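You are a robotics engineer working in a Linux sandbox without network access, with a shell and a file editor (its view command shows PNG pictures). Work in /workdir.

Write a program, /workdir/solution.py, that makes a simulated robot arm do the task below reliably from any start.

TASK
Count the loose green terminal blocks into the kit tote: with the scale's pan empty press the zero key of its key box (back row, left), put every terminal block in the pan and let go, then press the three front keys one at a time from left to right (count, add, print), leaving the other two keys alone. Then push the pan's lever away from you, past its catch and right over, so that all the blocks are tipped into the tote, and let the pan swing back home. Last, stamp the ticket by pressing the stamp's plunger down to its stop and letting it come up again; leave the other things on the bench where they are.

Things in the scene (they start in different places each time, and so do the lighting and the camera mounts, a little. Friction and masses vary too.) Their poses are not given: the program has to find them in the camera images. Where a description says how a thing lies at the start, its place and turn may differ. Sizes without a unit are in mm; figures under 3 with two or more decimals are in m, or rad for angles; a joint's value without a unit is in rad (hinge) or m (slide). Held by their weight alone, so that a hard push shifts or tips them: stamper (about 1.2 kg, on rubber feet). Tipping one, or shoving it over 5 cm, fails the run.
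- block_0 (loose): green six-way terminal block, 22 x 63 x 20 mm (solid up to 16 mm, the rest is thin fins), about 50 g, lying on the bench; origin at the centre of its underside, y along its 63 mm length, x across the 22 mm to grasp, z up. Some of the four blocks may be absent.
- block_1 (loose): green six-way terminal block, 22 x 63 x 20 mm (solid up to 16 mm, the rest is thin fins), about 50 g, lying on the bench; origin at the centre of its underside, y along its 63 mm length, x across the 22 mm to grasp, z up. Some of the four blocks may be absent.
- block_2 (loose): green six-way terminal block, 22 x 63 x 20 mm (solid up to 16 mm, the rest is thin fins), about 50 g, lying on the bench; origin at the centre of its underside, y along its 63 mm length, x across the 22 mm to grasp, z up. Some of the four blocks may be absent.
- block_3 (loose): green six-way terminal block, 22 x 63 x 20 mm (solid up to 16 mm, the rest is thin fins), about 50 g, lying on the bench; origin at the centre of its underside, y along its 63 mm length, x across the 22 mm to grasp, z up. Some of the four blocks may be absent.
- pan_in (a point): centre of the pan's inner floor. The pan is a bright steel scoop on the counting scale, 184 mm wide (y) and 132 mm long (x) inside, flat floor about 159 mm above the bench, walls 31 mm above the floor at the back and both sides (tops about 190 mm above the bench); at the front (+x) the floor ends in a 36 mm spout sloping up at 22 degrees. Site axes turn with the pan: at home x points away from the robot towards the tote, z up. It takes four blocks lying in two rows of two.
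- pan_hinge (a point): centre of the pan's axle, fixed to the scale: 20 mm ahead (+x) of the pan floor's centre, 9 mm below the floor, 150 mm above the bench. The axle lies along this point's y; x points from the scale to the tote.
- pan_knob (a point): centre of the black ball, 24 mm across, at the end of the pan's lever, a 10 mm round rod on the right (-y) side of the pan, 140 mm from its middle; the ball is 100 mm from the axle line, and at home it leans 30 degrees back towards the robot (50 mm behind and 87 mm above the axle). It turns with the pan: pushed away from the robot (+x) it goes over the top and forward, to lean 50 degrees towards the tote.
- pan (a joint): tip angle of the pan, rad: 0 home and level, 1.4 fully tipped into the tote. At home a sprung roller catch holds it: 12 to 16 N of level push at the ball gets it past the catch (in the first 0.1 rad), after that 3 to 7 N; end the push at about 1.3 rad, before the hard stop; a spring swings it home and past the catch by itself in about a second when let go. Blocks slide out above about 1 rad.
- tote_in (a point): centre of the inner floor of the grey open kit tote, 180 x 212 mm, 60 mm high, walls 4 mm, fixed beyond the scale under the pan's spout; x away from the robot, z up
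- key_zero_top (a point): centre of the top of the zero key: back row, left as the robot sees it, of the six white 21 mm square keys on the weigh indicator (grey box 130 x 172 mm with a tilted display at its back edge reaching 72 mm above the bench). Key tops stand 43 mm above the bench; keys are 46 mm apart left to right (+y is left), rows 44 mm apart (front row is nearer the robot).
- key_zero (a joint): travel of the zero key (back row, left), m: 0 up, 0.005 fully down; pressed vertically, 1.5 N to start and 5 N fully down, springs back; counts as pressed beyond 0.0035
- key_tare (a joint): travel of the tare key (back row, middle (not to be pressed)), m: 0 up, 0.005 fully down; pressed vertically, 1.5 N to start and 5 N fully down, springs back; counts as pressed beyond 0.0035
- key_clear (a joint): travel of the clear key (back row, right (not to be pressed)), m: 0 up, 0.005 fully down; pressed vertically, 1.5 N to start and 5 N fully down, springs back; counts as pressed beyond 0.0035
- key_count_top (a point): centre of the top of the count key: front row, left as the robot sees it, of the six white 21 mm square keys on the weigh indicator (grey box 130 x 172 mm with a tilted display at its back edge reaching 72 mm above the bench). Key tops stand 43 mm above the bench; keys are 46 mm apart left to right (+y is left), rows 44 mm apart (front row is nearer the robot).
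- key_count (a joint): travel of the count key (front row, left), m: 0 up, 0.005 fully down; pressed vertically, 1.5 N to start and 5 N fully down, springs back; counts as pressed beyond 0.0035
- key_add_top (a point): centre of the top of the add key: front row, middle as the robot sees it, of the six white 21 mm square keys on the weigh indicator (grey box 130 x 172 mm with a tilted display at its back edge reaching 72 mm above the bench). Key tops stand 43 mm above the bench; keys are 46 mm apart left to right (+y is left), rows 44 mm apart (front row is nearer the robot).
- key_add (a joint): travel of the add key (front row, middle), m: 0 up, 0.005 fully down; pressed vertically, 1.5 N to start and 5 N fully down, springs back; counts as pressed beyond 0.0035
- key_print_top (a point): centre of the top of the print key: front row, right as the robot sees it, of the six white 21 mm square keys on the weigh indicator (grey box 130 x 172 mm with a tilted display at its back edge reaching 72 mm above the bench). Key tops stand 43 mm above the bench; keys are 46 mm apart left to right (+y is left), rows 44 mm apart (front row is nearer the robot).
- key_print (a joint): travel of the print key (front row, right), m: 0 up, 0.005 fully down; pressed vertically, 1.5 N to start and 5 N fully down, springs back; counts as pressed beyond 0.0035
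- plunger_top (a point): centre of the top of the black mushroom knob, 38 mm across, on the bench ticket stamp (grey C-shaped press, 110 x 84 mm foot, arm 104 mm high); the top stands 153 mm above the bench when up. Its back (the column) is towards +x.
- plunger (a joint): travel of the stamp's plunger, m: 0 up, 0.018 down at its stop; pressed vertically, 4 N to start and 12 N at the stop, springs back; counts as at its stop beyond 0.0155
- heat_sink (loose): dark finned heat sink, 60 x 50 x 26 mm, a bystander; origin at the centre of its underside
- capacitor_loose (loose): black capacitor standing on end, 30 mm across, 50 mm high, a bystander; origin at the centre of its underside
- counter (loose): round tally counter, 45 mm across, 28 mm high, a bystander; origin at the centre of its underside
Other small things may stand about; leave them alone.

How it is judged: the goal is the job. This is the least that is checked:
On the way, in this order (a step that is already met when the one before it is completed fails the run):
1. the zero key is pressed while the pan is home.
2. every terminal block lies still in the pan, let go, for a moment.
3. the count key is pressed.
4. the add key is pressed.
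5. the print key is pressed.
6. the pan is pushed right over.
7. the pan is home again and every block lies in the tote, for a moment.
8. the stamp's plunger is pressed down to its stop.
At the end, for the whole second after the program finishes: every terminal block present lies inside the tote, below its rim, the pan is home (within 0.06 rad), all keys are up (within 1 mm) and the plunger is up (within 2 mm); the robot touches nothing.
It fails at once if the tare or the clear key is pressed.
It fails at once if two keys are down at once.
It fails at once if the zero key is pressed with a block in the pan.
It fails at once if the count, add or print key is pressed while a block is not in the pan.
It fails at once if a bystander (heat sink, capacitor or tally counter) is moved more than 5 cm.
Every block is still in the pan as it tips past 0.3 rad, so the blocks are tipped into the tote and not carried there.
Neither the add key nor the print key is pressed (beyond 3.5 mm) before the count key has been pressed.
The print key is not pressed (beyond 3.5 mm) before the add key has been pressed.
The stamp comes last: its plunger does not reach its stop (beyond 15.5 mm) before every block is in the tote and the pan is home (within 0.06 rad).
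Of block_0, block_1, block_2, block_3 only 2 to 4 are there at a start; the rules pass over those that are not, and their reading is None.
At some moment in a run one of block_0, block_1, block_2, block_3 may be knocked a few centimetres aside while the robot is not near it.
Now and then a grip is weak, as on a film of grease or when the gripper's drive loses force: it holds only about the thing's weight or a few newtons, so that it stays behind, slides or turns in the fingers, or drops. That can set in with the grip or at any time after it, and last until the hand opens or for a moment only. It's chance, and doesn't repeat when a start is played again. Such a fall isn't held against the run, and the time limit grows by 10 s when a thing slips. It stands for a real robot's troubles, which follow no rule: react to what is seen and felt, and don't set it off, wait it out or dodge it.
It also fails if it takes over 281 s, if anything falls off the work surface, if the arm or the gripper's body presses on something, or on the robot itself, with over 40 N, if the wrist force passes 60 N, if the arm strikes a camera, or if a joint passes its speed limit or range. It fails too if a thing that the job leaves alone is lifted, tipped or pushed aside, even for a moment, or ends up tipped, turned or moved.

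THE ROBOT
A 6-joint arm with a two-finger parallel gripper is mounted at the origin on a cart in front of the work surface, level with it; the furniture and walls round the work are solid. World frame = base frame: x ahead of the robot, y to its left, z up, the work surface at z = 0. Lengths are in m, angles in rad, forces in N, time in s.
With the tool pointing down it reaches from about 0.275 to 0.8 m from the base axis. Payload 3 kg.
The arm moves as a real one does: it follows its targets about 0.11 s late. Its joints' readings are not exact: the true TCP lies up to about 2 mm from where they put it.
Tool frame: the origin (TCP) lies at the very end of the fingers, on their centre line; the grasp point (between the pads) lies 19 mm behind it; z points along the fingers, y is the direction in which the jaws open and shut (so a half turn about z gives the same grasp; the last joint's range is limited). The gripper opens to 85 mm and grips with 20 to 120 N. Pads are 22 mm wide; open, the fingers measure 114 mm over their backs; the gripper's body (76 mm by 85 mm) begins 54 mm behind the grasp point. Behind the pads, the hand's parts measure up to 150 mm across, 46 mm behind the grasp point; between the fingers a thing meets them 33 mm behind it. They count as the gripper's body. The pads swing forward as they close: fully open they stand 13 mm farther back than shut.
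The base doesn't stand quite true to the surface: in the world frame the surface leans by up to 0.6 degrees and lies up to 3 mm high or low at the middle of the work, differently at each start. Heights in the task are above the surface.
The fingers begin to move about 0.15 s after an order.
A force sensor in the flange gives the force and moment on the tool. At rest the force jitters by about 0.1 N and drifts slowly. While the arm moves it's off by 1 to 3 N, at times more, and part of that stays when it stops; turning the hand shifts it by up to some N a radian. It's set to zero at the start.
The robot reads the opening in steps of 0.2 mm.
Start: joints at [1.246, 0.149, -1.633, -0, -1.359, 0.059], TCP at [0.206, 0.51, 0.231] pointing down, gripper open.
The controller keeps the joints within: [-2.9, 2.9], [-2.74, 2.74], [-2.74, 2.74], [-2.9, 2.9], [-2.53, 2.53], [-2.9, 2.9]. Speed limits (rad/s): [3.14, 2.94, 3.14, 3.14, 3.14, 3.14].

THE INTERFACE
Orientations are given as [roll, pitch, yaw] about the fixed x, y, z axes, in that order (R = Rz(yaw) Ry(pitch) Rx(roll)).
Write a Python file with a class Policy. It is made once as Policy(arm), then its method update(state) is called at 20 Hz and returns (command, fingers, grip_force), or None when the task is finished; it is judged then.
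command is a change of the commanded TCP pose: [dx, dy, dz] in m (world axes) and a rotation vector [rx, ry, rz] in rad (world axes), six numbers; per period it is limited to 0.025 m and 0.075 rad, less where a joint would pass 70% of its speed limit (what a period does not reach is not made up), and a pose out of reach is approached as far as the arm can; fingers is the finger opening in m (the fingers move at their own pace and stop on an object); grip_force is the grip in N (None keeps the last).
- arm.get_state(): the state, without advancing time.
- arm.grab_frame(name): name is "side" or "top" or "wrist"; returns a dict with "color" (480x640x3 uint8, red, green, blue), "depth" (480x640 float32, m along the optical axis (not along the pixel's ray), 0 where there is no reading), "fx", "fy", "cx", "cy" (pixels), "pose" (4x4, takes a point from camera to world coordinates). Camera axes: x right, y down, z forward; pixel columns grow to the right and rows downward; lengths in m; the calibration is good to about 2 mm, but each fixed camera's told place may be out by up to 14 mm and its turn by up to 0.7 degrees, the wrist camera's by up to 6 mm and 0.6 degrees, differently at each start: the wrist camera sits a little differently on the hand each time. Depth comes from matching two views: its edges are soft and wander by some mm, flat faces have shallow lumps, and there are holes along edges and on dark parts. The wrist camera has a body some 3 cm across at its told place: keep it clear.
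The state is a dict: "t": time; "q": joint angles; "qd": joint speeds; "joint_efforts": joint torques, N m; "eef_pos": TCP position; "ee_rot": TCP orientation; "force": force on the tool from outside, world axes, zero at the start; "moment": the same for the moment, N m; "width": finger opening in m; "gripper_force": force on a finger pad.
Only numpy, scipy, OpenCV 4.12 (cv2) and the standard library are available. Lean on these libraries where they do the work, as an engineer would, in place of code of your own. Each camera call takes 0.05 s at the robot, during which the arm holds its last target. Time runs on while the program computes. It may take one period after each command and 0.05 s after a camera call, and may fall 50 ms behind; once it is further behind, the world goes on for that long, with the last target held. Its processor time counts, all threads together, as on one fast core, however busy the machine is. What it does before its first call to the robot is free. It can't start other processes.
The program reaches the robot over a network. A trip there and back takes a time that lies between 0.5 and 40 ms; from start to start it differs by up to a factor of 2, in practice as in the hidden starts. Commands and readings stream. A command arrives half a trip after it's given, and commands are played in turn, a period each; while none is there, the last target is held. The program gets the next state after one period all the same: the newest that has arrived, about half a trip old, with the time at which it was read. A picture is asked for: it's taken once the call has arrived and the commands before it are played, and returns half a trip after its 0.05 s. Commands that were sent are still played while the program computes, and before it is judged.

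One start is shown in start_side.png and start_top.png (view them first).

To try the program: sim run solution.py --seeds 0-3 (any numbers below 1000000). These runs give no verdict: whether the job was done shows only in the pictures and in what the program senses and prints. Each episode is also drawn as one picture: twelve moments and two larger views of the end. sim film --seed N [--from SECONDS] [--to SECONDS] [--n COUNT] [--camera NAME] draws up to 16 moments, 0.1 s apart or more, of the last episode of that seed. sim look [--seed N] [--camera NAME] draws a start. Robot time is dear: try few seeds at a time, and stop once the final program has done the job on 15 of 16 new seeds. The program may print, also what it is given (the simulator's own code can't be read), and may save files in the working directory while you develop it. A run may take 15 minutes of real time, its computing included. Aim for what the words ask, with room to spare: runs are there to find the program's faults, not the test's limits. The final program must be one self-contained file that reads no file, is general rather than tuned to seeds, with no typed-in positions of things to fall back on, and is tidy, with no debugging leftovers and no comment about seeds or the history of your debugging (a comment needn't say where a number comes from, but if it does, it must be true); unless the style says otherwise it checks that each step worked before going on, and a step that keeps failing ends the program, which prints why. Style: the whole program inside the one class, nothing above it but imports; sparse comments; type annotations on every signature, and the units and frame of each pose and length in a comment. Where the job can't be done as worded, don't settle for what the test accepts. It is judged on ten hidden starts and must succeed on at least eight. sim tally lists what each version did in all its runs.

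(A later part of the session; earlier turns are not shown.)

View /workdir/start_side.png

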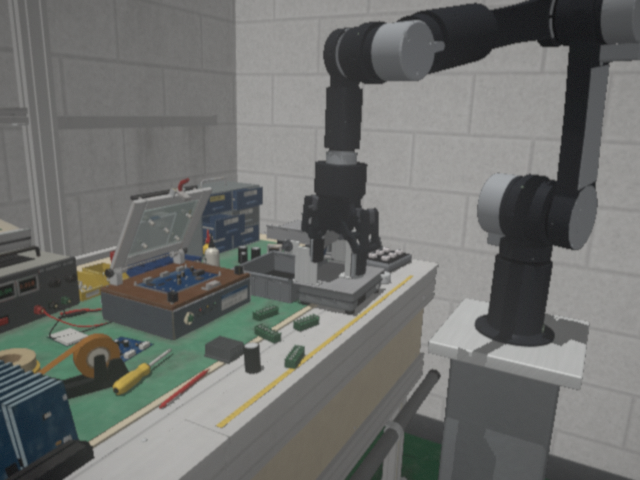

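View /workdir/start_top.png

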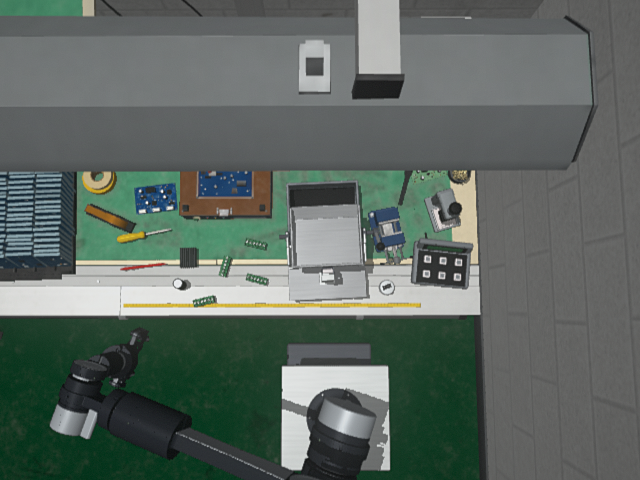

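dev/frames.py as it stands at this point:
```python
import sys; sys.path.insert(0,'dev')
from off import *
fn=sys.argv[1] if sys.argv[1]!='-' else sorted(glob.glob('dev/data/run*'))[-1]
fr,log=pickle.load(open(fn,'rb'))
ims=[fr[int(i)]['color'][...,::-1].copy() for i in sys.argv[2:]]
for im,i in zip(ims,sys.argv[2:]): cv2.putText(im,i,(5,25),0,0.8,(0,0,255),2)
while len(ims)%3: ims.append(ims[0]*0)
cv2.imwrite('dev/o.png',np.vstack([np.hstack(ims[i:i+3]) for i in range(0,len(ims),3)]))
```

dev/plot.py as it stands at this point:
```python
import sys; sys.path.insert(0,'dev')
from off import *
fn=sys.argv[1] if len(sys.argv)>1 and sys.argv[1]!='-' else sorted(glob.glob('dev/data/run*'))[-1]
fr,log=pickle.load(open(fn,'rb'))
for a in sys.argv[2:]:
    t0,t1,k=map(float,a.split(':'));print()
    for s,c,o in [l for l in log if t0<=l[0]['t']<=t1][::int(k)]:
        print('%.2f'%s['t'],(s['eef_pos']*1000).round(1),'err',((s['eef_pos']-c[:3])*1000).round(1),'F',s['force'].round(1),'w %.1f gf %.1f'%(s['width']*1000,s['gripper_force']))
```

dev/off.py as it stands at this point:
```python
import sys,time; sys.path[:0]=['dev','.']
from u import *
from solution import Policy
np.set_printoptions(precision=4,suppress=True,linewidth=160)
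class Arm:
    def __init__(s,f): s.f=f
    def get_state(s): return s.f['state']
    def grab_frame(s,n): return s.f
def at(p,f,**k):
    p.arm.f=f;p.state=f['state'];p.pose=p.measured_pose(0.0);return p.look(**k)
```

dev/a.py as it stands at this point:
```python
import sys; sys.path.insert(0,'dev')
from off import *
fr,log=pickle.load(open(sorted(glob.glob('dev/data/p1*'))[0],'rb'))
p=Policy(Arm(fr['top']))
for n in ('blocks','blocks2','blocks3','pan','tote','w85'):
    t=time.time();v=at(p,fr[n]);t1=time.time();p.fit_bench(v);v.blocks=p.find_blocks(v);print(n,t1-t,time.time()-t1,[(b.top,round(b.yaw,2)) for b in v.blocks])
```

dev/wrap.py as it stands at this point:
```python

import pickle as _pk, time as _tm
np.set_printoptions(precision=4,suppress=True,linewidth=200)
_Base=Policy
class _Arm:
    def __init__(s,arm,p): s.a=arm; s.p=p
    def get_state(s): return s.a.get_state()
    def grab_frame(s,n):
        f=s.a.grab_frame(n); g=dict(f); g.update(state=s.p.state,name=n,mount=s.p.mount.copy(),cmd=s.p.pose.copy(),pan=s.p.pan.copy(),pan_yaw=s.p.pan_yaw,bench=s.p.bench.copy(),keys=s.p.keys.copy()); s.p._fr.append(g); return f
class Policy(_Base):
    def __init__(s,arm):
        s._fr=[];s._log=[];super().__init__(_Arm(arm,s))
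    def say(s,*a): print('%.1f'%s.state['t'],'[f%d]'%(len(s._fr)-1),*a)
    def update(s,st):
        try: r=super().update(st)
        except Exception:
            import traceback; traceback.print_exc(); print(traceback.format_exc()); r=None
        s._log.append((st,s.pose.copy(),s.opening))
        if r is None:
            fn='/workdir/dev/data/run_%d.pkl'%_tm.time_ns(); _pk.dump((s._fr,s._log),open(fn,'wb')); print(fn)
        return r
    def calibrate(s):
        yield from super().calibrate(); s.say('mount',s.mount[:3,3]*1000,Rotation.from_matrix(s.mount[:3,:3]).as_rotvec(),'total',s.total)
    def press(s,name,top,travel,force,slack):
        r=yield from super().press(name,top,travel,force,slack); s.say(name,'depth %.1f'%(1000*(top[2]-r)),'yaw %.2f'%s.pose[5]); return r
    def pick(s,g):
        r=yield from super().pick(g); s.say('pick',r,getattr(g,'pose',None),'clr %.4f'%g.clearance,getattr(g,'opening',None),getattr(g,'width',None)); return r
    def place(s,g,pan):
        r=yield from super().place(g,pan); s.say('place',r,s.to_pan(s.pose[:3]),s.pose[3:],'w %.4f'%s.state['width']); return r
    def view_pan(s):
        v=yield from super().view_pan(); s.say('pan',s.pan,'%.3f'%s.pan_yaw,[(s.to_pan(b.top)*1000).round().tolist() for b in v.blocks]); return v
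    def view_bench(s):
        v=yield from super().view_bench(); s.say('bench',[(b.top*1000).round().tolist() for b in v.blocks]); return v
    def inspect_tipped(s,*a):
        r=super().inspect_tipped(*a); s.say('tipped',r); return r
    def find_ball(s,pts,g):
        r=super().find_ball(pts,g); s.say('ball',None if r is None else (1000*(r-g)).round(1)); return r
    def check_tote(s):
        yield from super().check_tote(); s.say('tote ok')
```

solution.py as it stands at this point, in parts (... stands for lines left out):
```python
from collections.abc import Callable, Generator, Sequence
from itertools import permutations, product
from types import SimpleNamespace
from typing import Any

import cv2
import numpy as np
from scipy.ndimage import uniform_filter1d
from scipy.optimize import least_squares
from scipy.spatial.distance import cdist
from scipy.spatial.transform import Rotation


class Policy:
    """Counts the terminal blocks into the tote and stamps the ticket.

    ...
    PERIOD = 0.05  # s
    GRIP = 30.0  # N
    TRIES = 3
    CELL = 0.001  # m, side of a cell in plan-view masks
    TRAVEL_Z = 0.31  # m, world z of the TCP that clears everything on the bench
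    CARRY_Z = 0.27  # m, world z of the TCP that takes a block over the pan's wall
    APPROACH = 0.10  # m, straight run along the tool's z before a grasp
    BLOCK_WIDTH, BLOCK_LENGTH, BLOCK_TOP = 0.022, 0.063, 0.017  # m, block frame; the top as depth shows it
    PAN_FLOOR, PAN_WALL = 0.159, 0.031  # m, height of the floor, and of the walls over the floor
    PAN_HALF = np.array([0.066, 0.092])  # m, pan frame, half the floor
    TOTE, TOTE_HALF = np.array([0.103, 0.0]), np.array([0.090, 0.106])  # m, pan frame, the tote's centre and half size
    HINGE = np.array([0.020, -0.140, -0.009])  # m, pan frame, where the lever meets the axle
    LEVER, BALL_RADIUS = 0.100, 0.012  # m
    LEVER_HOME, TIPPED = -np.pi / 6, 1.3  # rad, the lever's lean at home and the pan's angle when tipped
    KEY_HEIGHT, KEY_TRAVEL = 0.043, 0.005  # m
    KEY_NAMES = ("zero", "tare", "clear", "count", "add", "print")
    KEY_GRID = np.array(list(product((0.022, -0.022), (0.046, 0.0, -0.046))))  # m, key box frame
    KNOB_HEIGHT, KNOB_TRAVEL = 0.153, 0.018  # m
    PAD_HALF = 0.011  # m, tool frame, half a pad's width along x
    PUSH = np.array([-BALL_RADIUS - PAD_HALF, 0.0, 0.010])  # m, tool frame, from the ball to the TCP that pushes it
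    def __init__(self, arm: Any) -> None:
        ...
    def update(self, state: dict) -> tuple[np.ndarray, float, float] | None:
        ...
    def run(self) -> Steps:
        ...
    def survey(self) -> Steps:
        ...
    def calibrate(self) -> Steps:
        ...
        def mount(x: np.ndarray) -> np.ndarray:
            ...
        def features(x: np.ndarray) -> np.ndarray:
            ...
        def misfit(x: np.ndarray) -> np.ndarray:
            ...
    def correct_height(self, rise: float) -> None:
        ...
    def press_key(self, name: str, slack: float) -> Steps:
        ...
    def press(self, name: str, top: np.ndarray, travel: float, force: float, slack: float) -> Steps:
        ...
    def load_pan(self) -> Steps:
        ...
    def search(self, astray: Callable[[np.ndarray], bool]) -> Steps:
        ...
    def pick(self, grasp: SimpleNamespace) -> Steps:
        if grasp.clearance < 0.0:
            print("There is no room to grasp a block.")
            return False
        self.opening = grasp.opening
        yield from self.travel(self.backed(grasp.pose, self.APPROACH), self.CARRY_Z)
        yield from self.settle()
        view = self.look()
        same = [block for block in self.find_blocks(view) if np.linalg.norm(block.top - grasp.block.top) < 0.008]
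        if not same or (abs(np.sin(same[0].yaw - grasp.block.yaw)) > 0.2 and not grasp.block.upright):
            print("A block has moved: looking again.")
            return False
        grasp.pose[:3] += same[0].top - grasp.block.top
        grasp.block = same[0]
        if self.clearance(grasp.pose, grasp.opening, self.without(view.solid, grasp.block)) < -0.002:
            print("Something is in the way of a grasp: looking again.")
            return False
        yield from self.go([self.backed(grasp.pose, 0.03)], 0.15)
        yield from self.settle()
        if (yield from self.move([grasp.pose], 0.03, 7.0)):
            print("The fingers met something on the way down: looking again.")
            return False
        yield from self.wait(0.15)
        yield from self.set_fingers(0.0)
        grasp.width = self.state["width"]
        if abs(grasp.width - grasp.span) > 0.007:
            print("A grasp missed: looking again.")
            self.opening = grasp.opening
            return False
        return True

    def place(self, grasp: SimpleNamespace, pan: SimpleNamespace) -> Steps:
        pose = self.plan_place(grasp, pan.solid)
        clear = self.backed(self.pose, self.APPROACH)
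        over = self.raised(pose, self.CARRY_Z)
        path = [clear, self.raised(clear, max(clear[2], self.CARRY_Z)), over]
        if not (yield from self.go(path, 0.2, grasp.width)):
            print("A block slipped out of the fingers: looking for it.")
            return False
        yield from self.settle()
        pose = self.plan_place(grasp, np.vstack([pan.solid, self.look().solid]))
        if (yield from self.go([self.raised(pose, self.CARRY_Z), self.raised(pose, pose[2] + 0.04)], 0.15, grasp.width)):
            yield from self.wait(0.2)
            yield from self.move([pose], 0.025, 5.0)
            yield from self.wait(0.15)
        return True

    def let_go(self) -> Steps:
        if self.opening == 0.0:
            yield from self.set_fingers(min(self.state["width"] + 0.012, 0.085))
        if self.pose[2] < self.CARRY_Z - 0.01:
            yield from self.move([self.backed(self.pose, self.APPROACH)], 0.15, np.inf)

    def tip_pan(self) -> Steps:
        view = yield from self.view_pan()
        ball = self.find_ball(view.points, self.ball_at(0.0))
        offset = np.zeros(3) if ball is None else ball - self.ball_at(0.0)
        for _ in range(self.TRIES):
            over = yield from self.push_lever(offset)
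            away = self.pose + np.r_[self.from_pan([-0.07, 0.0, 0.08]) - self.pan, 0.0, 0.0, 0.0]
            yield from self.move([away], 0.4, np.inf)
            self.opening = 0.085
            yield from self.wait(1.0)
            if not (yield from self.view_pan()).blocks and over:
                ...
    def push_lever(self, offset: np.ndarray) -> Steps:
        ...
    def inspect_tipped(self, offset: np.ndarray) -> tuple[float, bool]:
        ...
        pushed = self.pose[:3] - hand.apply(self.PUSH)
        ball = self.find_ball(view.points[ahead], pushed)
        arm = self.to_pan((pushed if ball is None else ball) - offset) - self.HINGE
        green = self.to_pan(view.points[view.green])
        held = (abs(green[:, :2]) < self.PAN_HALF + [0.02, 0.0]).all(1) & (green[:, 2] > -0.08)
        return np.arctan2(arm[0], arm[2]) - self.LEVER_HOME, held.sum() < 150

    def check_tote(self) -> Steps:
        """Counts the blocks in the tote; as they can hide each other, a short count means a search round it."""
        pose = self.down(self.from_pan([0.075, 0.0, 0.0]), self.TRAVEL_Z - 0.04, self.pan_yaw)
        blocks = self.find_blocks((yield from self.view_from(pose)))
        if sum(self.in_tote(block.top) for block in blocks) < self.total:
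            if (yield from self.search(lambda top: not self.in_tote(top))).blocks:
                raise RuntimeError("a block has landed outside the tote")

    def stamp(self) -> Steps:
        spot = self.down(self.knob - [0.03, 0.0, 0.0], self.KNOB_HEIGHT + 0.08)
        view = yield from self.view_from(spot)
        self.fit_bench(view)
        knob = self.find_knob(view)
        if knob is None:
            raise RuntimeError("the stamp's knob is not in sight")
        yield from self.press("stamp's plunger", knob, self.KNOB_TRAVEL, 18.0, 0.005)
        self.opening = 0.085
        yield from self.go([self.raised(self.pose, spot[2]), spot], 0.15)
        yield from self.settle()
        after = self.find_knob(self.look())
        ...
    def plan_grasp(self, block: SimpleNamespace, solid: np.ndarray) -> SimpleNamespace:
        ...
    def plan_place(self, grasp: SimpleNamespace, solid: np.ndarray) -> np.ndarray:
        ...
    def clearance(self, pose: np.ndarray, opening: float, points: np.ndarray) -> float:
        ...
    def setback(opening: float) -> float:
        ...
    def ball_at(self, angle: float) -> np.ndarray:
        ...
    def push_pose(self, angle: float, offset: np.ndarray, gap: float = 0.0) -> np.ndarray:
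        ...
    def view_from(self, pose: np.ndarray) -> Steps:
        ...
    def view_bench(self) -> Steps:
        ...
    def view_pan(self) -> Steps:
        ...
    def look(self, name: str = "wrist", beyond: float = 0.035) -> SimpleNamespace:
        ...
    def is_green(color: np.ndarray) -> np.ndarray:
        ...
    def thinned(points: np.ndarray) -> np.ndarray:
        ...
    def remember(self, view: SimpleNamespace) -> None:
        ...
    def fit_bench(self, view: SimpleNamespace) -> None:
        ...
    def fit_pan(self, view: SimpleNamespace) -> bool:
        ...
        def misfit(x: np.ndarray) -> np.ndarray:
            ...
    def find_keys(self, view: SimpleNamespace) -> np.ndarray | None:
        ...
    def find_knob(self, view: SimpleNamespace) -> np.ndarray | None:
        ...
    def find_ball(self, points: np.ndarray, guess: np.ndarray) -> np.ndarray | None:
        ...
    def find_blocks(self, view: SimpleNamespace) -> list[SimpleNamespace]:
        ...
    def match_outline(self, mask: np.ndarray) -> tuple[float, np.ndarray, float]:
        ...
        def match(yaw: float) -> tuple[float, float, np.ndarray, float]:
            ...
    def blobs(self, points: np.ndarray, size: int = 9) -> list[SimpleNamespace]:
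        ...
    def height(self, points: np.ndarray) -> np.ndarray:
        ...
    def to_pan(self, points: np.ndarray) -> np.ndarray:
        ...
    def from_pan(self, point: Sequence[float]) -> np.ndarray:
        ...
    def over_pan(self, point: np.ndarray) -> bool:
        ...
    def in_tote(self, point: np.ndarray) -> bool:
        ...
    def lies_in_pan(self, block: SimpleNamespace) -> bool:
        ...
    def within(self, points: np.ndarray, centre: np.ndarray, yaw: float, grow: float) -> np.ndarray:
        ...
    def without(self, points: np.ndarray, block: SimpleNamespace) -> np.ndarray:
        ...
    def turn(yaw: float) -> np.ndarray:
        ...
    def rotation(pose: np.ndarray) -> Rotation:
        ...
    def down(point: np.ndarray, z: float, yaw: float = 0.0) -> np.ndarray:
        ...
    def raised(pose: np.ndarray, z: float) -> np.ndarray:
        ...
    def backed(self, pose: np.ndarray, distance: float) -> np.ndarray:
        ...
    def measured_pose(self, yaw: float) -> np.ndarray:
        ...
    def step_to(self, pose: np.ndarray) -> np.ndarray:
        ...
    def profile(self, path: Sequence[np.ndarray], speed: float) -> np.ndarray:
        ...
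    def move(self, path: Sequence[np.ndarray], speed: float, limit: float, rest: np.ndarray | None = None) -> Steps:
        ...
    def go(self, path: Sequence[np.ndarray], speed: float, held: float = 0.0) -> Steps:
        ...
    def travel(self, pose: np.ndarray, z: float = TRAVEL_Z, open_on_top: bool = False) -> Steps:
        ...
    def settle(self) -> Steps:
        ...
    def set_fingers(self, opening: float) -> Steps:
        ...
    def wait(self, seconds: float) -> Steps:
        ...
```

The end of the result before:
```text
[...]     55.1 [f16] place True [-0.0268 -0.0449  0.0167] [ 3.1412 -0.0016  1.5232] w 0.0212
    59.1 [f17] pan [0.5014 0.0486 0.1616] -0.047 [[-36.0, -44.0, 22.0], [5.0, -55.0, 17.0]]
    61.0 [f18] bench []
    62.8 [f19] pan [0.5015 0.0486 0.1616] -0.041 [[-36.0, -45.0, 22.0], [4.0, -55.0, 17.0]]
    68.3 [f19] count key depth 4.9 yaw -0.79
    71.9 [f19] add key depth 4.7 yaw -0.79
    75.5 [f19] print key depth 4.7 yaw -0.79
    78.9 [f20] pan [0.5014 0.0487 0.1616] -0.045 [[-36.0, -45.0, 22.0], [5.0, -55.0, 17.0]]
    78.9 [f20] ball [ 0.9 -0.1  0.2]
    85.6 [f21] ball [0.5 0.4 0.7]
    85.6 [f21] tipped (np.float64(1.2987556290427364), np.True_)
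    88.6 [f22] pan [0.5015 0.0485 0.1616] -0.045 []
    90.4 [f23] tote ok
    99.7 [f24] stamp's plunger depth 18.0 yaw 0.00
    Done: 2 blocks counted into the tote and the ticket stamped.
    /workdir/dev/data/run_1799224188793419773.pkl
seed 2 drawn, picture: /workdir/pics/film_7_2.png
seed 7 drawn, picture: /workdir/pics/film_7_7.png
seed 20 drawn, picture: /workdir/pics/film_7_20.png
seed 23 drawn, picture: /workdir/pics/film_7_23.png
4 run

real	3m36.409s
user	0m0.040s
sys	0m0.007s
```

```bash
cd /workdir; ls -la dev/data; python3 dev/frames.py dev/data/run_1799224188793419773.pkl 13 16 17 21 23 24; python3 dev/plot.py dev/data/run_1799224188793419773.pkl 52:56.5:3
```

View /workdir/dev/o.png

View /workdir/pics/film_7_2.png

```text
total 357660
drwxr-xr-x 2 agent agent     4096 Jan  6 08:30 .
drwxr-xr-x 3 agent agent     4096 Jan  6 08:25 ..
-rw-r--r-- 1 agent agent 47737814 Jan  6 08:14 p1_1799223295523619589.pkl
-rw-r--r-- 1 agent agent 54873576 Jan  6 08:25 run_1799223925454200755.pkl
-rw-r--r-- 1 agent agent 57072043 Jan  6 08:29 run_1799224188793419773.pkl
-rw-r--r-- 1 agent agent 67108864 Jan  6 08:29 run_1799224193447349300.pkl
-rw-r--r-- 1 agent agent 65874181 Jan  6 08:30 run_1799224231991602933.pkl
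-rw-r--r-- 1 agent agent 67108864 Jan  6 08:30 run_1799224250182733058.pkl
-rw-r--r-- 1 agent agent  6452944 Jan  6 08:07 start_1799222854613356550.pkl

52.02 [530.3  92.5 270.6] err [2.3 3.9 0.6] F [-1.3  1.4 -0.4] w 21.8 gf 5.7
52.17 [530.7  91.6 270.6] err [12.6 18.   0.6] F [-1.3  2.1  0.3] w 21.8 gf 5.7
52.33 [523.7  80.1 269.2] err [18.  25.2 -0.8] F [-0.4  2.4 -0.7] w 21.8 gf 5.7
52.48 [509.8  60.9 270. ] err [16.6 24.8 -0. ] F [-0.7  2.1 -0. ] w 21.8 gf 5.7
52.62 [497.   41.8 270.9] err [16.3 24.3  0.9] F [-1.   2.2 -1.1] w 21.8 gf 5.7
52.77 [484.6  23.  270.7] err [11.4 16.8  9.8] F [-1.6  2.2  0.5] w 21.8 gf 5.7
52.92 [475.4   9.  265.5] err [ 3.   4.  25.6] F [-0.1  1.3  0.5] w 21.8 gf 5.7
53.08 [473.    5.1 249.1] err [ 0.6  0.2 30.9] F [-1.   1.2  0.5] w 21.8 gf 5.7
53.23 [472.9   5.1 227.7] err [ 0.5  0.1 20.7] F [-1.3  1.   0.5] w 21.8 gf 5.7
53.38 [472.2   5.  210.5] err [-0.2  0.1  4.2] F [-1.4  1.7 -1.3] w 21.8 gf 5.7
53.52 [472.5   5.1 207. ] err [0.  0.1 1.2] F [-0.6  1.5 -0.5] w 21.8 gf 5.7
53.67 [472.8   5.1 207. ] err [0.3 0.1 4.5] F [-1.2  1.4 -0.7] w 21.8 gf 5.7
53.83 [472.9   5.1 204.7] err [0.5 0.1 6. ] F [-1.7  1.1 -0.3] w 21.8 gf 5.7
53.98 [472.5   5.1 200.3] err [0.1 0.1 5.3] F [-1.5  1.9 -0.6] w 21.8 gf 5.7
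54.12 [472.5   5.1 196.5] err [0.1 0.1 5.3] F [-0.1  1.2 -1.2] w 21.8 gf 5.7
54.27 [472.5   5.1 192.8] err [0.1 0.1 5.3] F [-0.3  1.9 -0.3] w 21.8 gf 5.7
54.42 [472.5   5.1 189.1] err [0.1 0.1 5.3] F [-0.5  1.2 -0.2] w 21.8 gf 5.7
54.58 [472.5   5.1 185.3] err [0.1 0.1 5.3] F [-0.8  1.8 -1. ] w 21.8 gf 5.7
54.73 [472.5   5.1 181.6] err [0.1 0.1 5.3] F [-1.2  0.8  0.5] w 21.8 gf 5.9
54.88 [472.7   5.  178.3] err [0. 0. 0.] F [-4.1  1.1 20.1] w 21.2 gf 35.9
55.02 [473.3   5.1 178.1] err [ 0.6  0.1 -0.2] F [-5.2  2.9 26.8] w 21.2 gf 36.7
55.17 [473.3   5.1 178.1] err [ 0.6  0.1 -0.2] F [-5.4  2.8 26.8] w 21.2 gf 36.7
55.33 [473.1   5.1 177.8] err [ 0.5  0.1 -0.5] F [-1.2  1.4  0. ] w 28.3 gf 0.0
55.48 [473.1   5.1 177.8] err [ 0.5  0.1 -0.5] F [-0.9  1.9 -0.3] w 33.3 gf 0.0
55.62 [473.1   5.1 177.8] err [ 0.5  0.1 -5. ] F [-0.4  2.   0.2] w 33.3 gf 0.0
55.77 [471.2   5.  177.8] err [ -1.4  -0.1 -23. ] F [-0.   1.7 -0.6] w 33.3 gf 0.0
55.92 [469.6   4.8 189.3] err [ -3.1  -0.1 -33.9] F [-1.1  1.6 -1.7] w 33.3 gf 0.0
56.08 [472.3   5.1 215.7] err [ -0.3   0.1 -30. ] F [-1.4  2.1 -0.1] w 33.3 gf 0.0
56.23 [472.5   5.1 238.9] err [ -0.1   0.2 -28.4] F [-0.6  1.3  0.2] w 33.3 gf 0.0
56.38 [472.6   5.1 260.9] err [ -0.    0.2 -16.9] F [-1.   2.3  1.1] w 33.3 gf 0.0
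```

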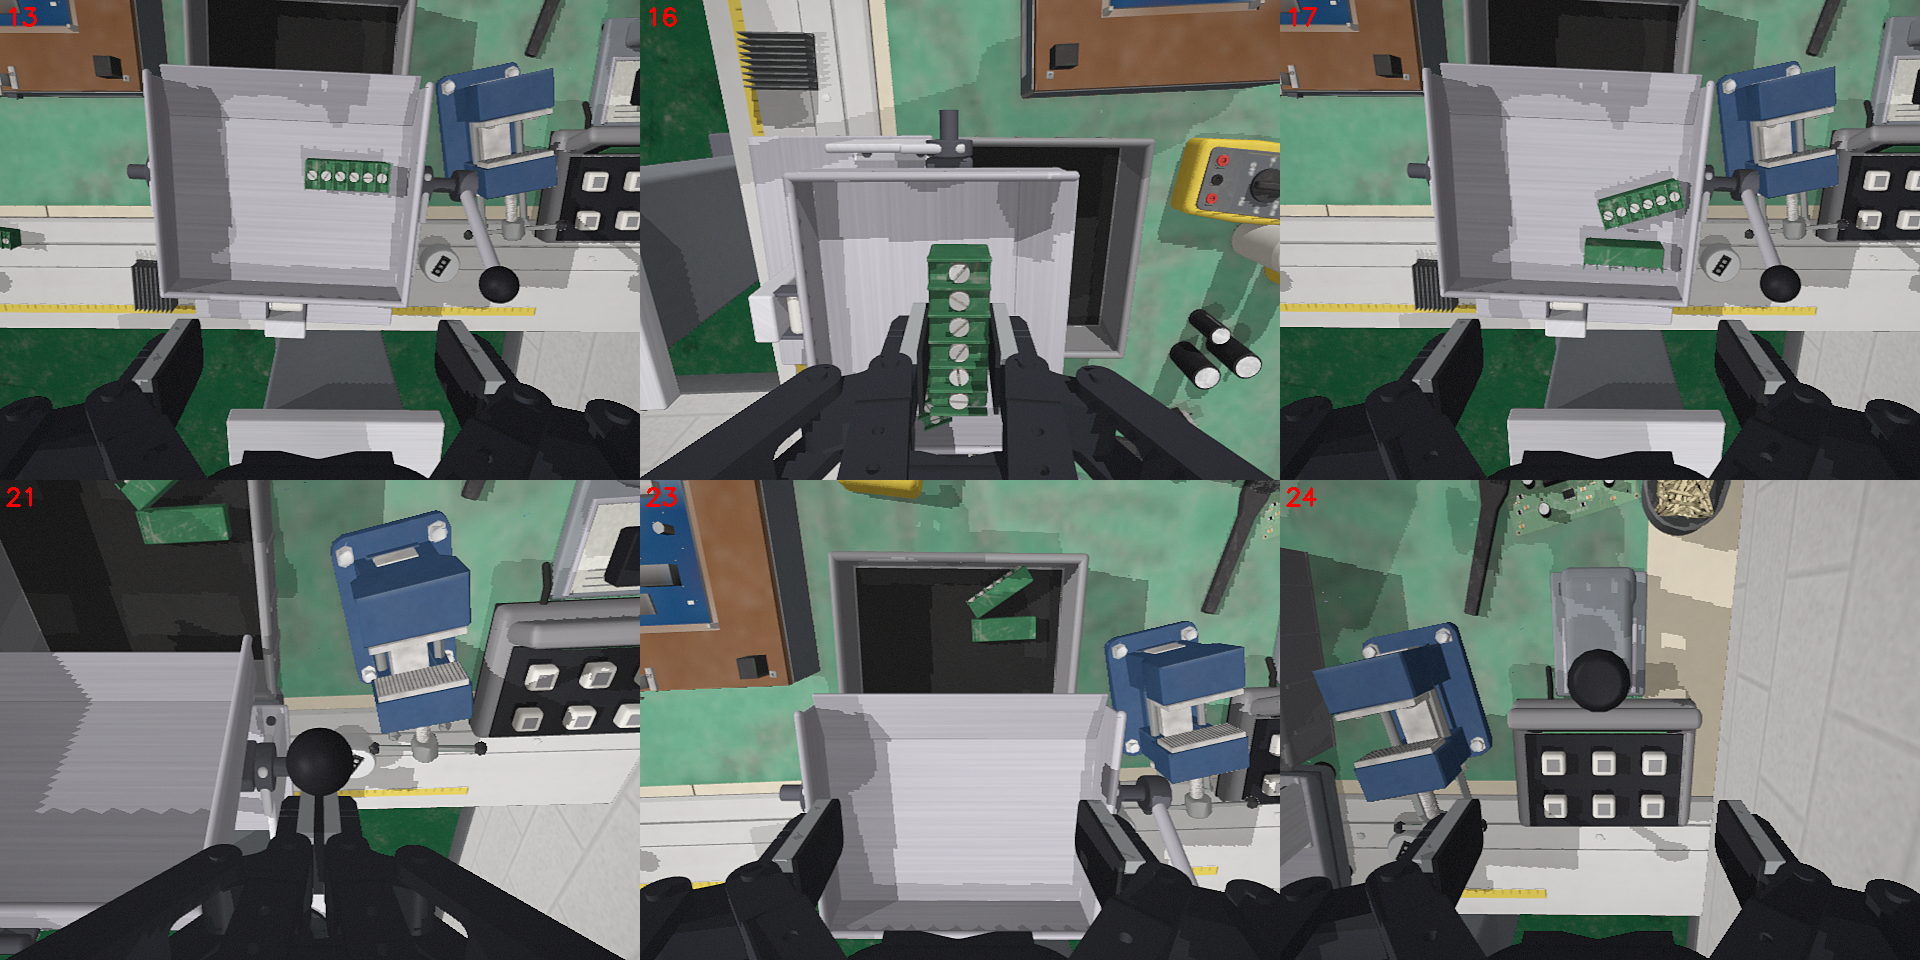

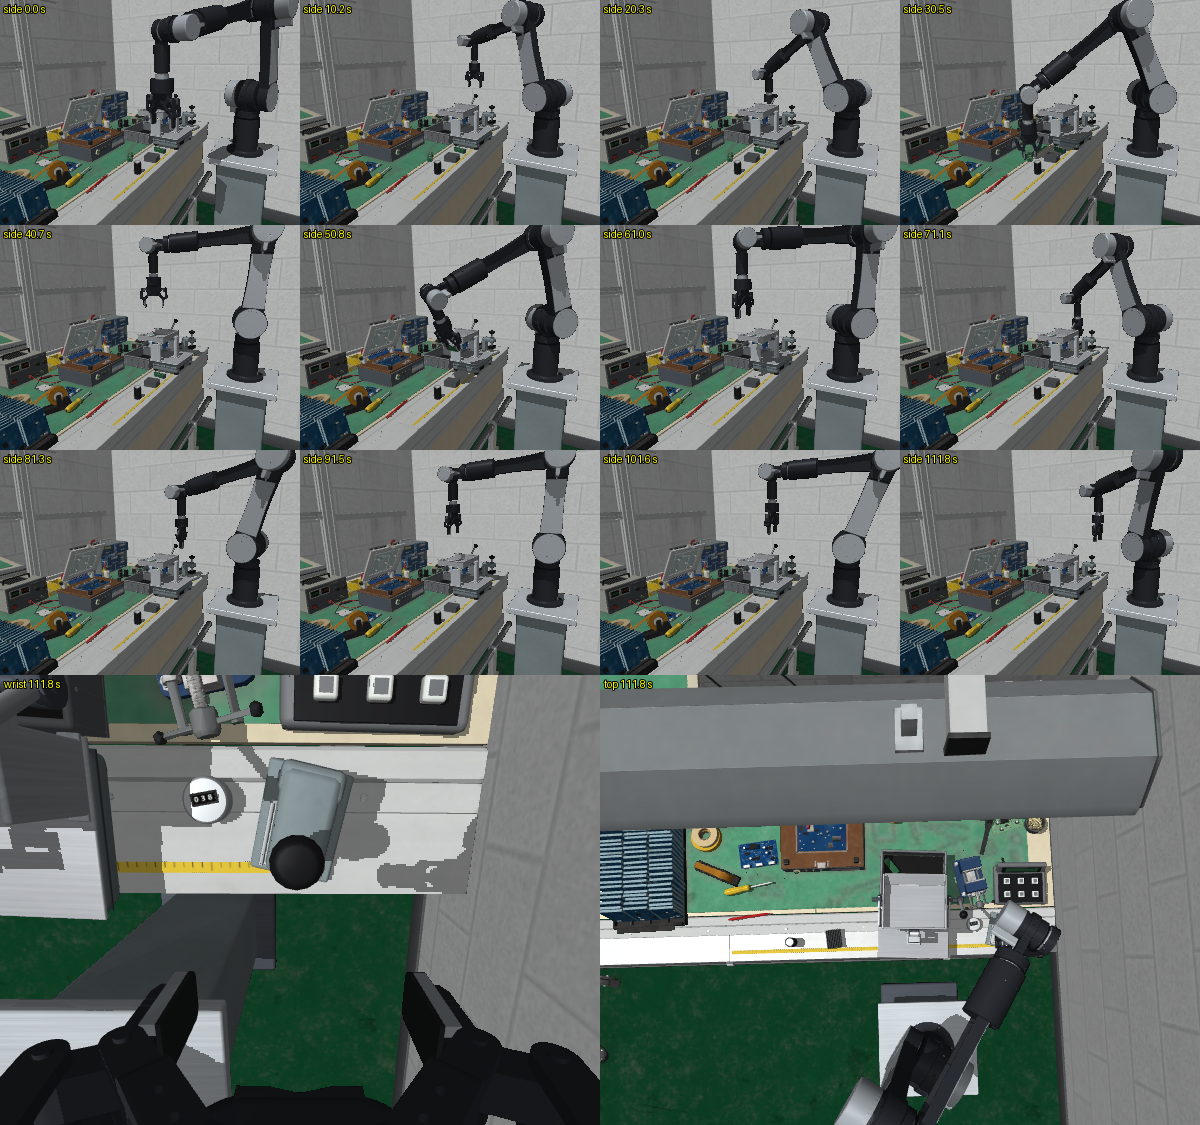

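```bash
cd /workdir; sim film --seed 2 --from 83.5 --to 95.5 --n 16 --camera wrist; sim film --seed 2 --from 48 --to 56 --n 12 --camera side
```

```text
picture: /workdir/pics/part_0_2.png
picture: /workdir/pics/part_1_2.png
```

View /workdir/pics/part_0_2.png

View /workdir/pics/part_1_2.png

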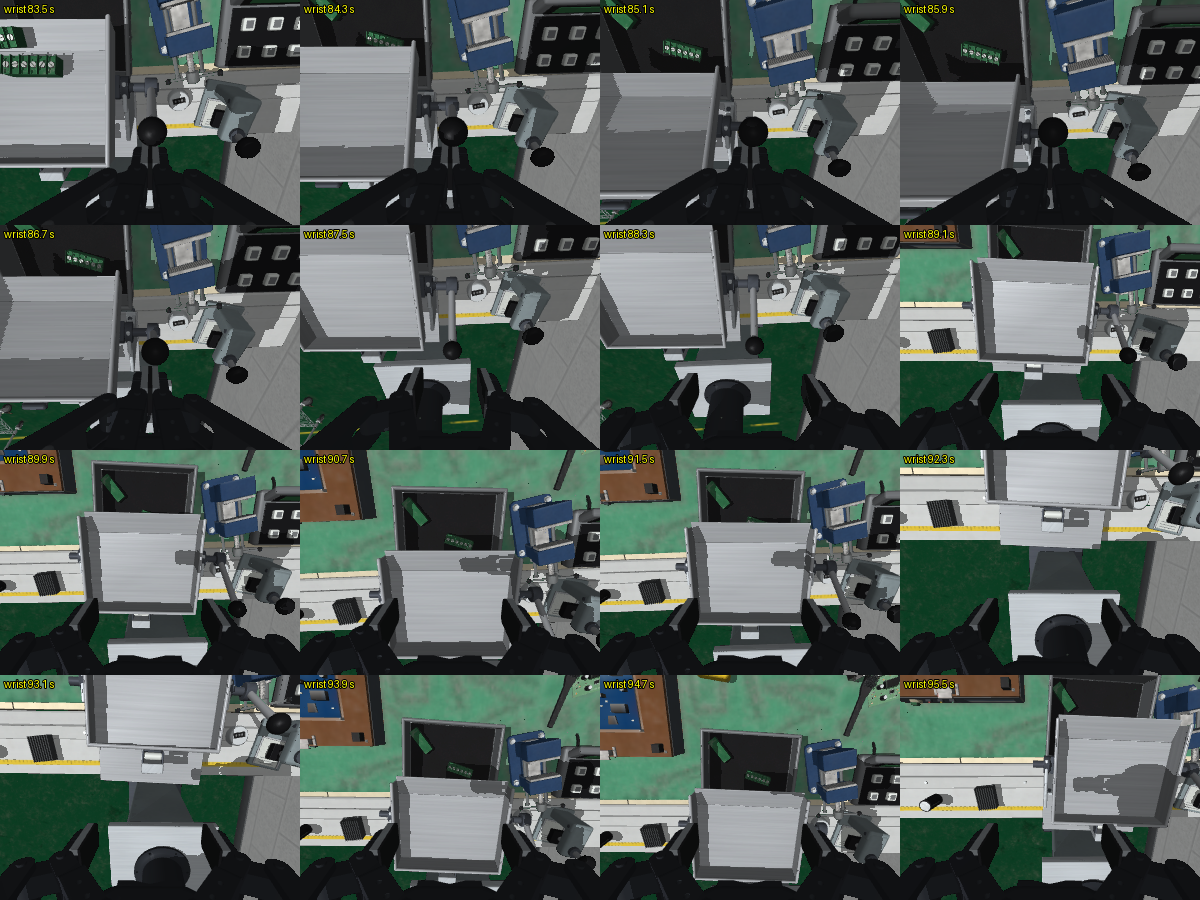

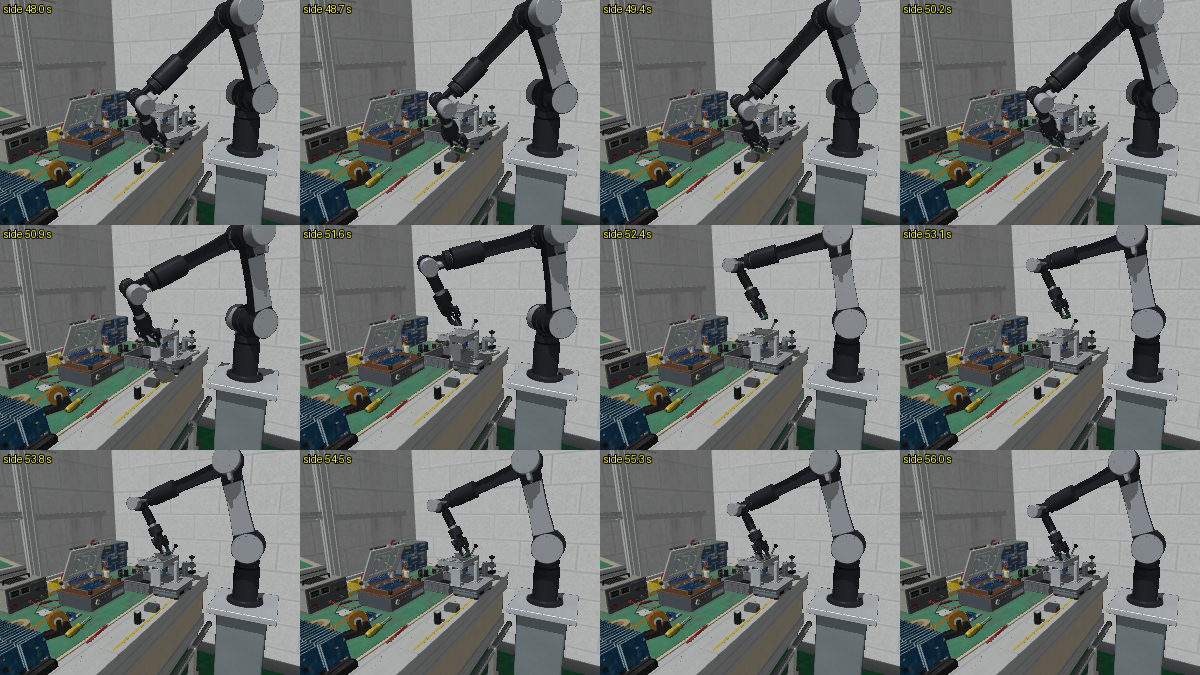

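```bash
cd /workdir; rm dev/data/run_1799224193447349300.pkl dev/data/run_1799224250182733058.pkl; cat > dev/ed.py <<'E'
s=open('/workdir/solution.py').read()
def between(a,b,new):
    global s
    i=s.index(a);j=s.index(b,i);s=s[:i]+new+s[j:]
def rep(a,b):
    global s
    assert s.count(a)==1,(a,s.count(a));s=s.replace(a,b)
def save(): open('/workdir/solution.py','w').write(s)
E
python3 - <<'E'
import sys; sys.path.insert(0,'dev')
from ed import *
rep('''        if (yield from self.move([grasp.pose], 0.03, 7.0)):''','''        if (yield from self.move([grasp.pose], 0.022, 7.0)):''')
rep('''        if abs(grasp.width - grasp.span) > 0.007:
            print("A grasp missed: looking again.")
''','''        if abs(grasp.width - grasp.span) > 0.007 or self.state["gripper_force"] < 0.4 * self.GRIP:
            print("A grasp missed or feels weak: trying again.")
''')
rep('''            self.opening = grasp.opening
            return False
        return True
''','''            yield from self.set_fingers(grasp.opening)
            return False
        return True
''')
between('    def place(','    def let_go','''    def place(self, grasp: SimpleNamespace, pan: SimpleNamespace) -> Steps:
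        yaw = self.plan_place(grasp, pan.solid)[5]
        heading = np.array([np.cos(yaw), np.sin(yaw), 0.0])
        lookout = self.down(self.pan - [0.035, 0.05, 0.0] * heading, self.CARRY_Z + 0.02, yaw)
        clear = self.backed(self.pose, self.APPROACH)
        path, side = [clear], self.to_pan(clear[:3])[1]
        if side < 0.24:
            path.append(self.raised(clear, max(clear[2], self.CARRY_Z)))
        if side > 0.16:  # in over the axle's bracket, where a falling block can't get under the pan
            path.append(self.down(self.from_pan([-0.015, min(side, 0.22), 0.0]), self.CARRY_Z, yaw))
        if not (yield from self.go([*path, lookout], 0.2, grasp.width)):
            print("A block slipped out of the fingers: looking for it.")
            return False
        yield from self.settle()

        # What was seen in the pan before still counts, except where bare floor shows now.
        solid = self.look().solid
        floor = solid[abs(solid[:, 2] - self.pan[2]) < 0.003, :2]
        inside = (abs(self.to_pan(pan.solid)[:, :2]) < self.PAN_HALF - 0.004).all(1)
        gone = inside & (KDTree(floor).query(pan.solid[:, :2], distance_upper_bound=0.004)[0] < np.inf)
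        pose = self.plan_place(grasp, np.vstack([pan.solid[~gone], solid]))
        if (yield from self.go([self.raised(pose, self.CARRY_Z), self.raised(pose, pose[2] + 0.04)], 0.15, grasp.width)):
            yield from self.wait(0.2)
            yield from self.move([pose], 0.02, 5.0)
            yield from self.wait(0.15)
        return True

''')
rep("from scipy.spatial.distance","from scipy.spatial import KDTree\nfrom scipy.spatial.distance")
between('    def check_tote','    def stamp','''    def check_tote(self) -> Steps:
        """Counts the blocks in the tote; as they can hide each other, a short count means a search round it."""
        tops = []
        for ahead, pitch in ((0.075, 0.0), (0.13, 0.2)):  # m, pan frame; the second view sees under the spout
            pose = self.down(self.from_pan([ahead, 0.0, 0.0]), self.TRAVEL_Z - 0.03, self.pan_yaw)
            pose[4] = pitch
            tops += [block.top for block in self.find_blocks((yield from self.view_from(pose)))
                     if self.in_tote(block.top) and all(np.linalg.norm(block.top - top) > 0.016 for top in tops)]
            if len(tops) >= self.total:
                return
        print(f"Only {len(tops)} of {self.total} blocks can be told apart in the tote: searching round it.")
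        if (yield from self.search(lambda top: not self.in_tote(top))).blocks:
            raise RuntimeError("a block has landed outside the tote")

''')
save()
w=open('dev/wrap.py').read()
w=w.replace("s.p._fr.append(g); return f","s.p._fr.append(0); _pk.dump(g,open(s.p._dir+'/%d.pkl'%(len(s.p._fr)-1),'wb')); return f")
w=w.replace("s._fr=[];","import os; s._dir='/workdir/dev/data/r%d'%(_tm.time_ns()//1000%10**10); os.mkdir(s._dir); print(s._dir); s._fr=[];")
w=w.replace("fn='/workdir/dev/data/run_%d.pkl'%_tm.time_ns(); _pk.dump((s._fr,s._log),open(fn,'wb')); print(fn)","_pk.dump(s._log,open(s._dir+'/log.pkl','wb'))")
open('dev/wrap.py','w').write(w)
for n in ('plot','frames'):
    t=open(f'dev/{n}.py').read().split('\n'); t[2:4]=["fr,log=load(sys.argv[1])"]; open(f'dev/{n}.py','w').write('\n'.join(t))
open('dev/off.py','a').write('''
def load(d):
    d='/workdir/dev/data/'+d
    if d.endswith('pkl'): return pickle.load(open(d,'rb'))
    n=len(glob.glob(d+'/[0-9]*.pkl'))
    return [pickle.load(open(d+'/%d.pkl'%i,'rb')) for i in range(n)],pickle.load(open(d+'/log.pkl','rb'))
def restore(p,f,**k):
    p.mount,p.pan,p.pan_yaw,p.bench,p.keys=f['mount'],f['pan'],f['pan_yaw'],f['bench'],f['keys']
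    p.arm.f=f;p.state=f['state'];p.pose=f['cmd'];return p.look(**k)
''')
E
cat > dev/a.py <<'E'
import sys; sys.path.insert(0,'dev')
from off import *
from types import SimpleNamespace as N
fr,log=load('run_1799224231991602933.pkl')
p=Policy(Arm(fr[0]))
v=restore(p,fr[9]);p.fit_bench(v);p.fit_pan(v);p.remember(v)
v=restore(p,fr[22]);p.fit_bench(v);p.remember(v)
L=p.to_pan(v.solid);solid=v.solid[(L[:,1]<0.14)|(p.height(v.solid)>0.06)]
for gap in (0.001,0.010,0.025):
  print('gap',gap)
  for x in (-0.11,-0.06,-0.02,0.02,0.06):
    row=[]
    for a in np.radians([0,15,30,45,60,90,120,135,150,165]):
        y=0.112+gap+0.0315*abs(np.sin(a))+0.011*abs(np.cos(a));t=p.from_pan([x,y,0]);t[2]-=p.height(t)-0.017
        t0=time.time();g=p.plan_grasp(N(top=t,yaw=(a+p.pan_yaw+np.pi/2)%np.pi-np.pi/2,upright=False),solid);row.append('%5.1f%s'%(g.clearance*1000,'L' if g.span>0.03 else 'A'))
    print(x,*row,round(time.time()-t0,2))
m=(abs(L[:,0]+0.03)<0.02)&(L[:,1]<0.15)&(L[:,1]>0.08);h=p.height(v.solid[m])
for z in np.arange(0.005,0.16,0.01): 
    k=abs(h-z)<0.005; print(round(z,3),L[m][k,1].max(initial=0).round(4),end='; ')
E
python3 dev/a.py
```

```text
gap 0.001
-0.11   9.6L   9.6L   8.9L   3.6A  10.0A  10.0A  10.0A   9.6A   1.9A   6.3L 0.13
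-0.06   6.0L   6.0L  -0.3L   4.8A  10.0A  10.0A  10.0A   7.7A   1.2L   4.0L 0.15
-0.02   4.0L   3.9L   0.4L   6.9A  10.0A  10.0A  10.0A   6.5A  -2.3A   0.0L 0.23
0.02   4.3L   3.0L  -0.4L   4.5A  10.0A  10.0A   9.8A   3.3A  -2.0L   0.7L 0.12
0.06 -14.2L -10.5A  -3.1L  -4.1A  -0.1A  -2.2A   4.5A   2.5A  -8.7L  -5.5L 0.11
gap 0.01
-0.11  10.0L  10.0L   9.8L   8.5A  10.0A  10.0A  10.0A  10.0A   5.5A  10.0L 0.13
-0.06  10.0L  10.0L   6.2L   8.7A  10.0A  10.0A  10.0A   8.8A   6.2L   9.0L 0.18
-0.02  10.0L  10.0L   7.0L  10.0A  10.0A  10.0A  10.0A   8.6A   3.9L   5.6L 0.2
0.02  10.0L   9.7L   5.8L   3.4A   9.2A  10.0A  10.0A   8.3A   3.0L   6.1L 0.12
0.06 -13.0A  -8.9A  -5.4A  -0.9A   0.4A  -2.3A  10.0A   4.1A  -1.3A  -7.0L 0.11
gap 0.025
-0.11  10.0L  10.0L  10.0L   9.2A  10.0A  10.0A  10.0A  10.0A   9.3A   9.6L 0.09
-0.06  10.0L  10.0L  10.0L  10.0A  10.0A  10.0A  10.0A   9.9A   9.9L  10.0L 0.13
-0.02  10.0L  10.0L  10.0L  10.0A  10.0A  10.0A  10.0A  10.0A  10.0L  10.0L 0.12
0.02  10.0L  10.0L   9.7L  10.0A  10.0A  10.0A  10.0A   9.9A   7.0L   7.7L 0.18
0.06  -5.5A  -3.3A   1.7A   6.5L   1.3A   0.9A   9.5A   9.4A   9.6A  -3.0A 0.08
0.005 0.1483; 0.015 0.1082; 0.025 0.1091; 0.035 0.1091; 0.045 0.0; 0.055 0.1144; 0.065 0.114; 0.075 0.1136; 0.085 0.1131; 0.095 0.1131; 0.105 0.1134; 0.115 0.1129; 0.125 0.1131; 0.135 0.113; 0.145 0.1131; 0.155 0.1113;
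```

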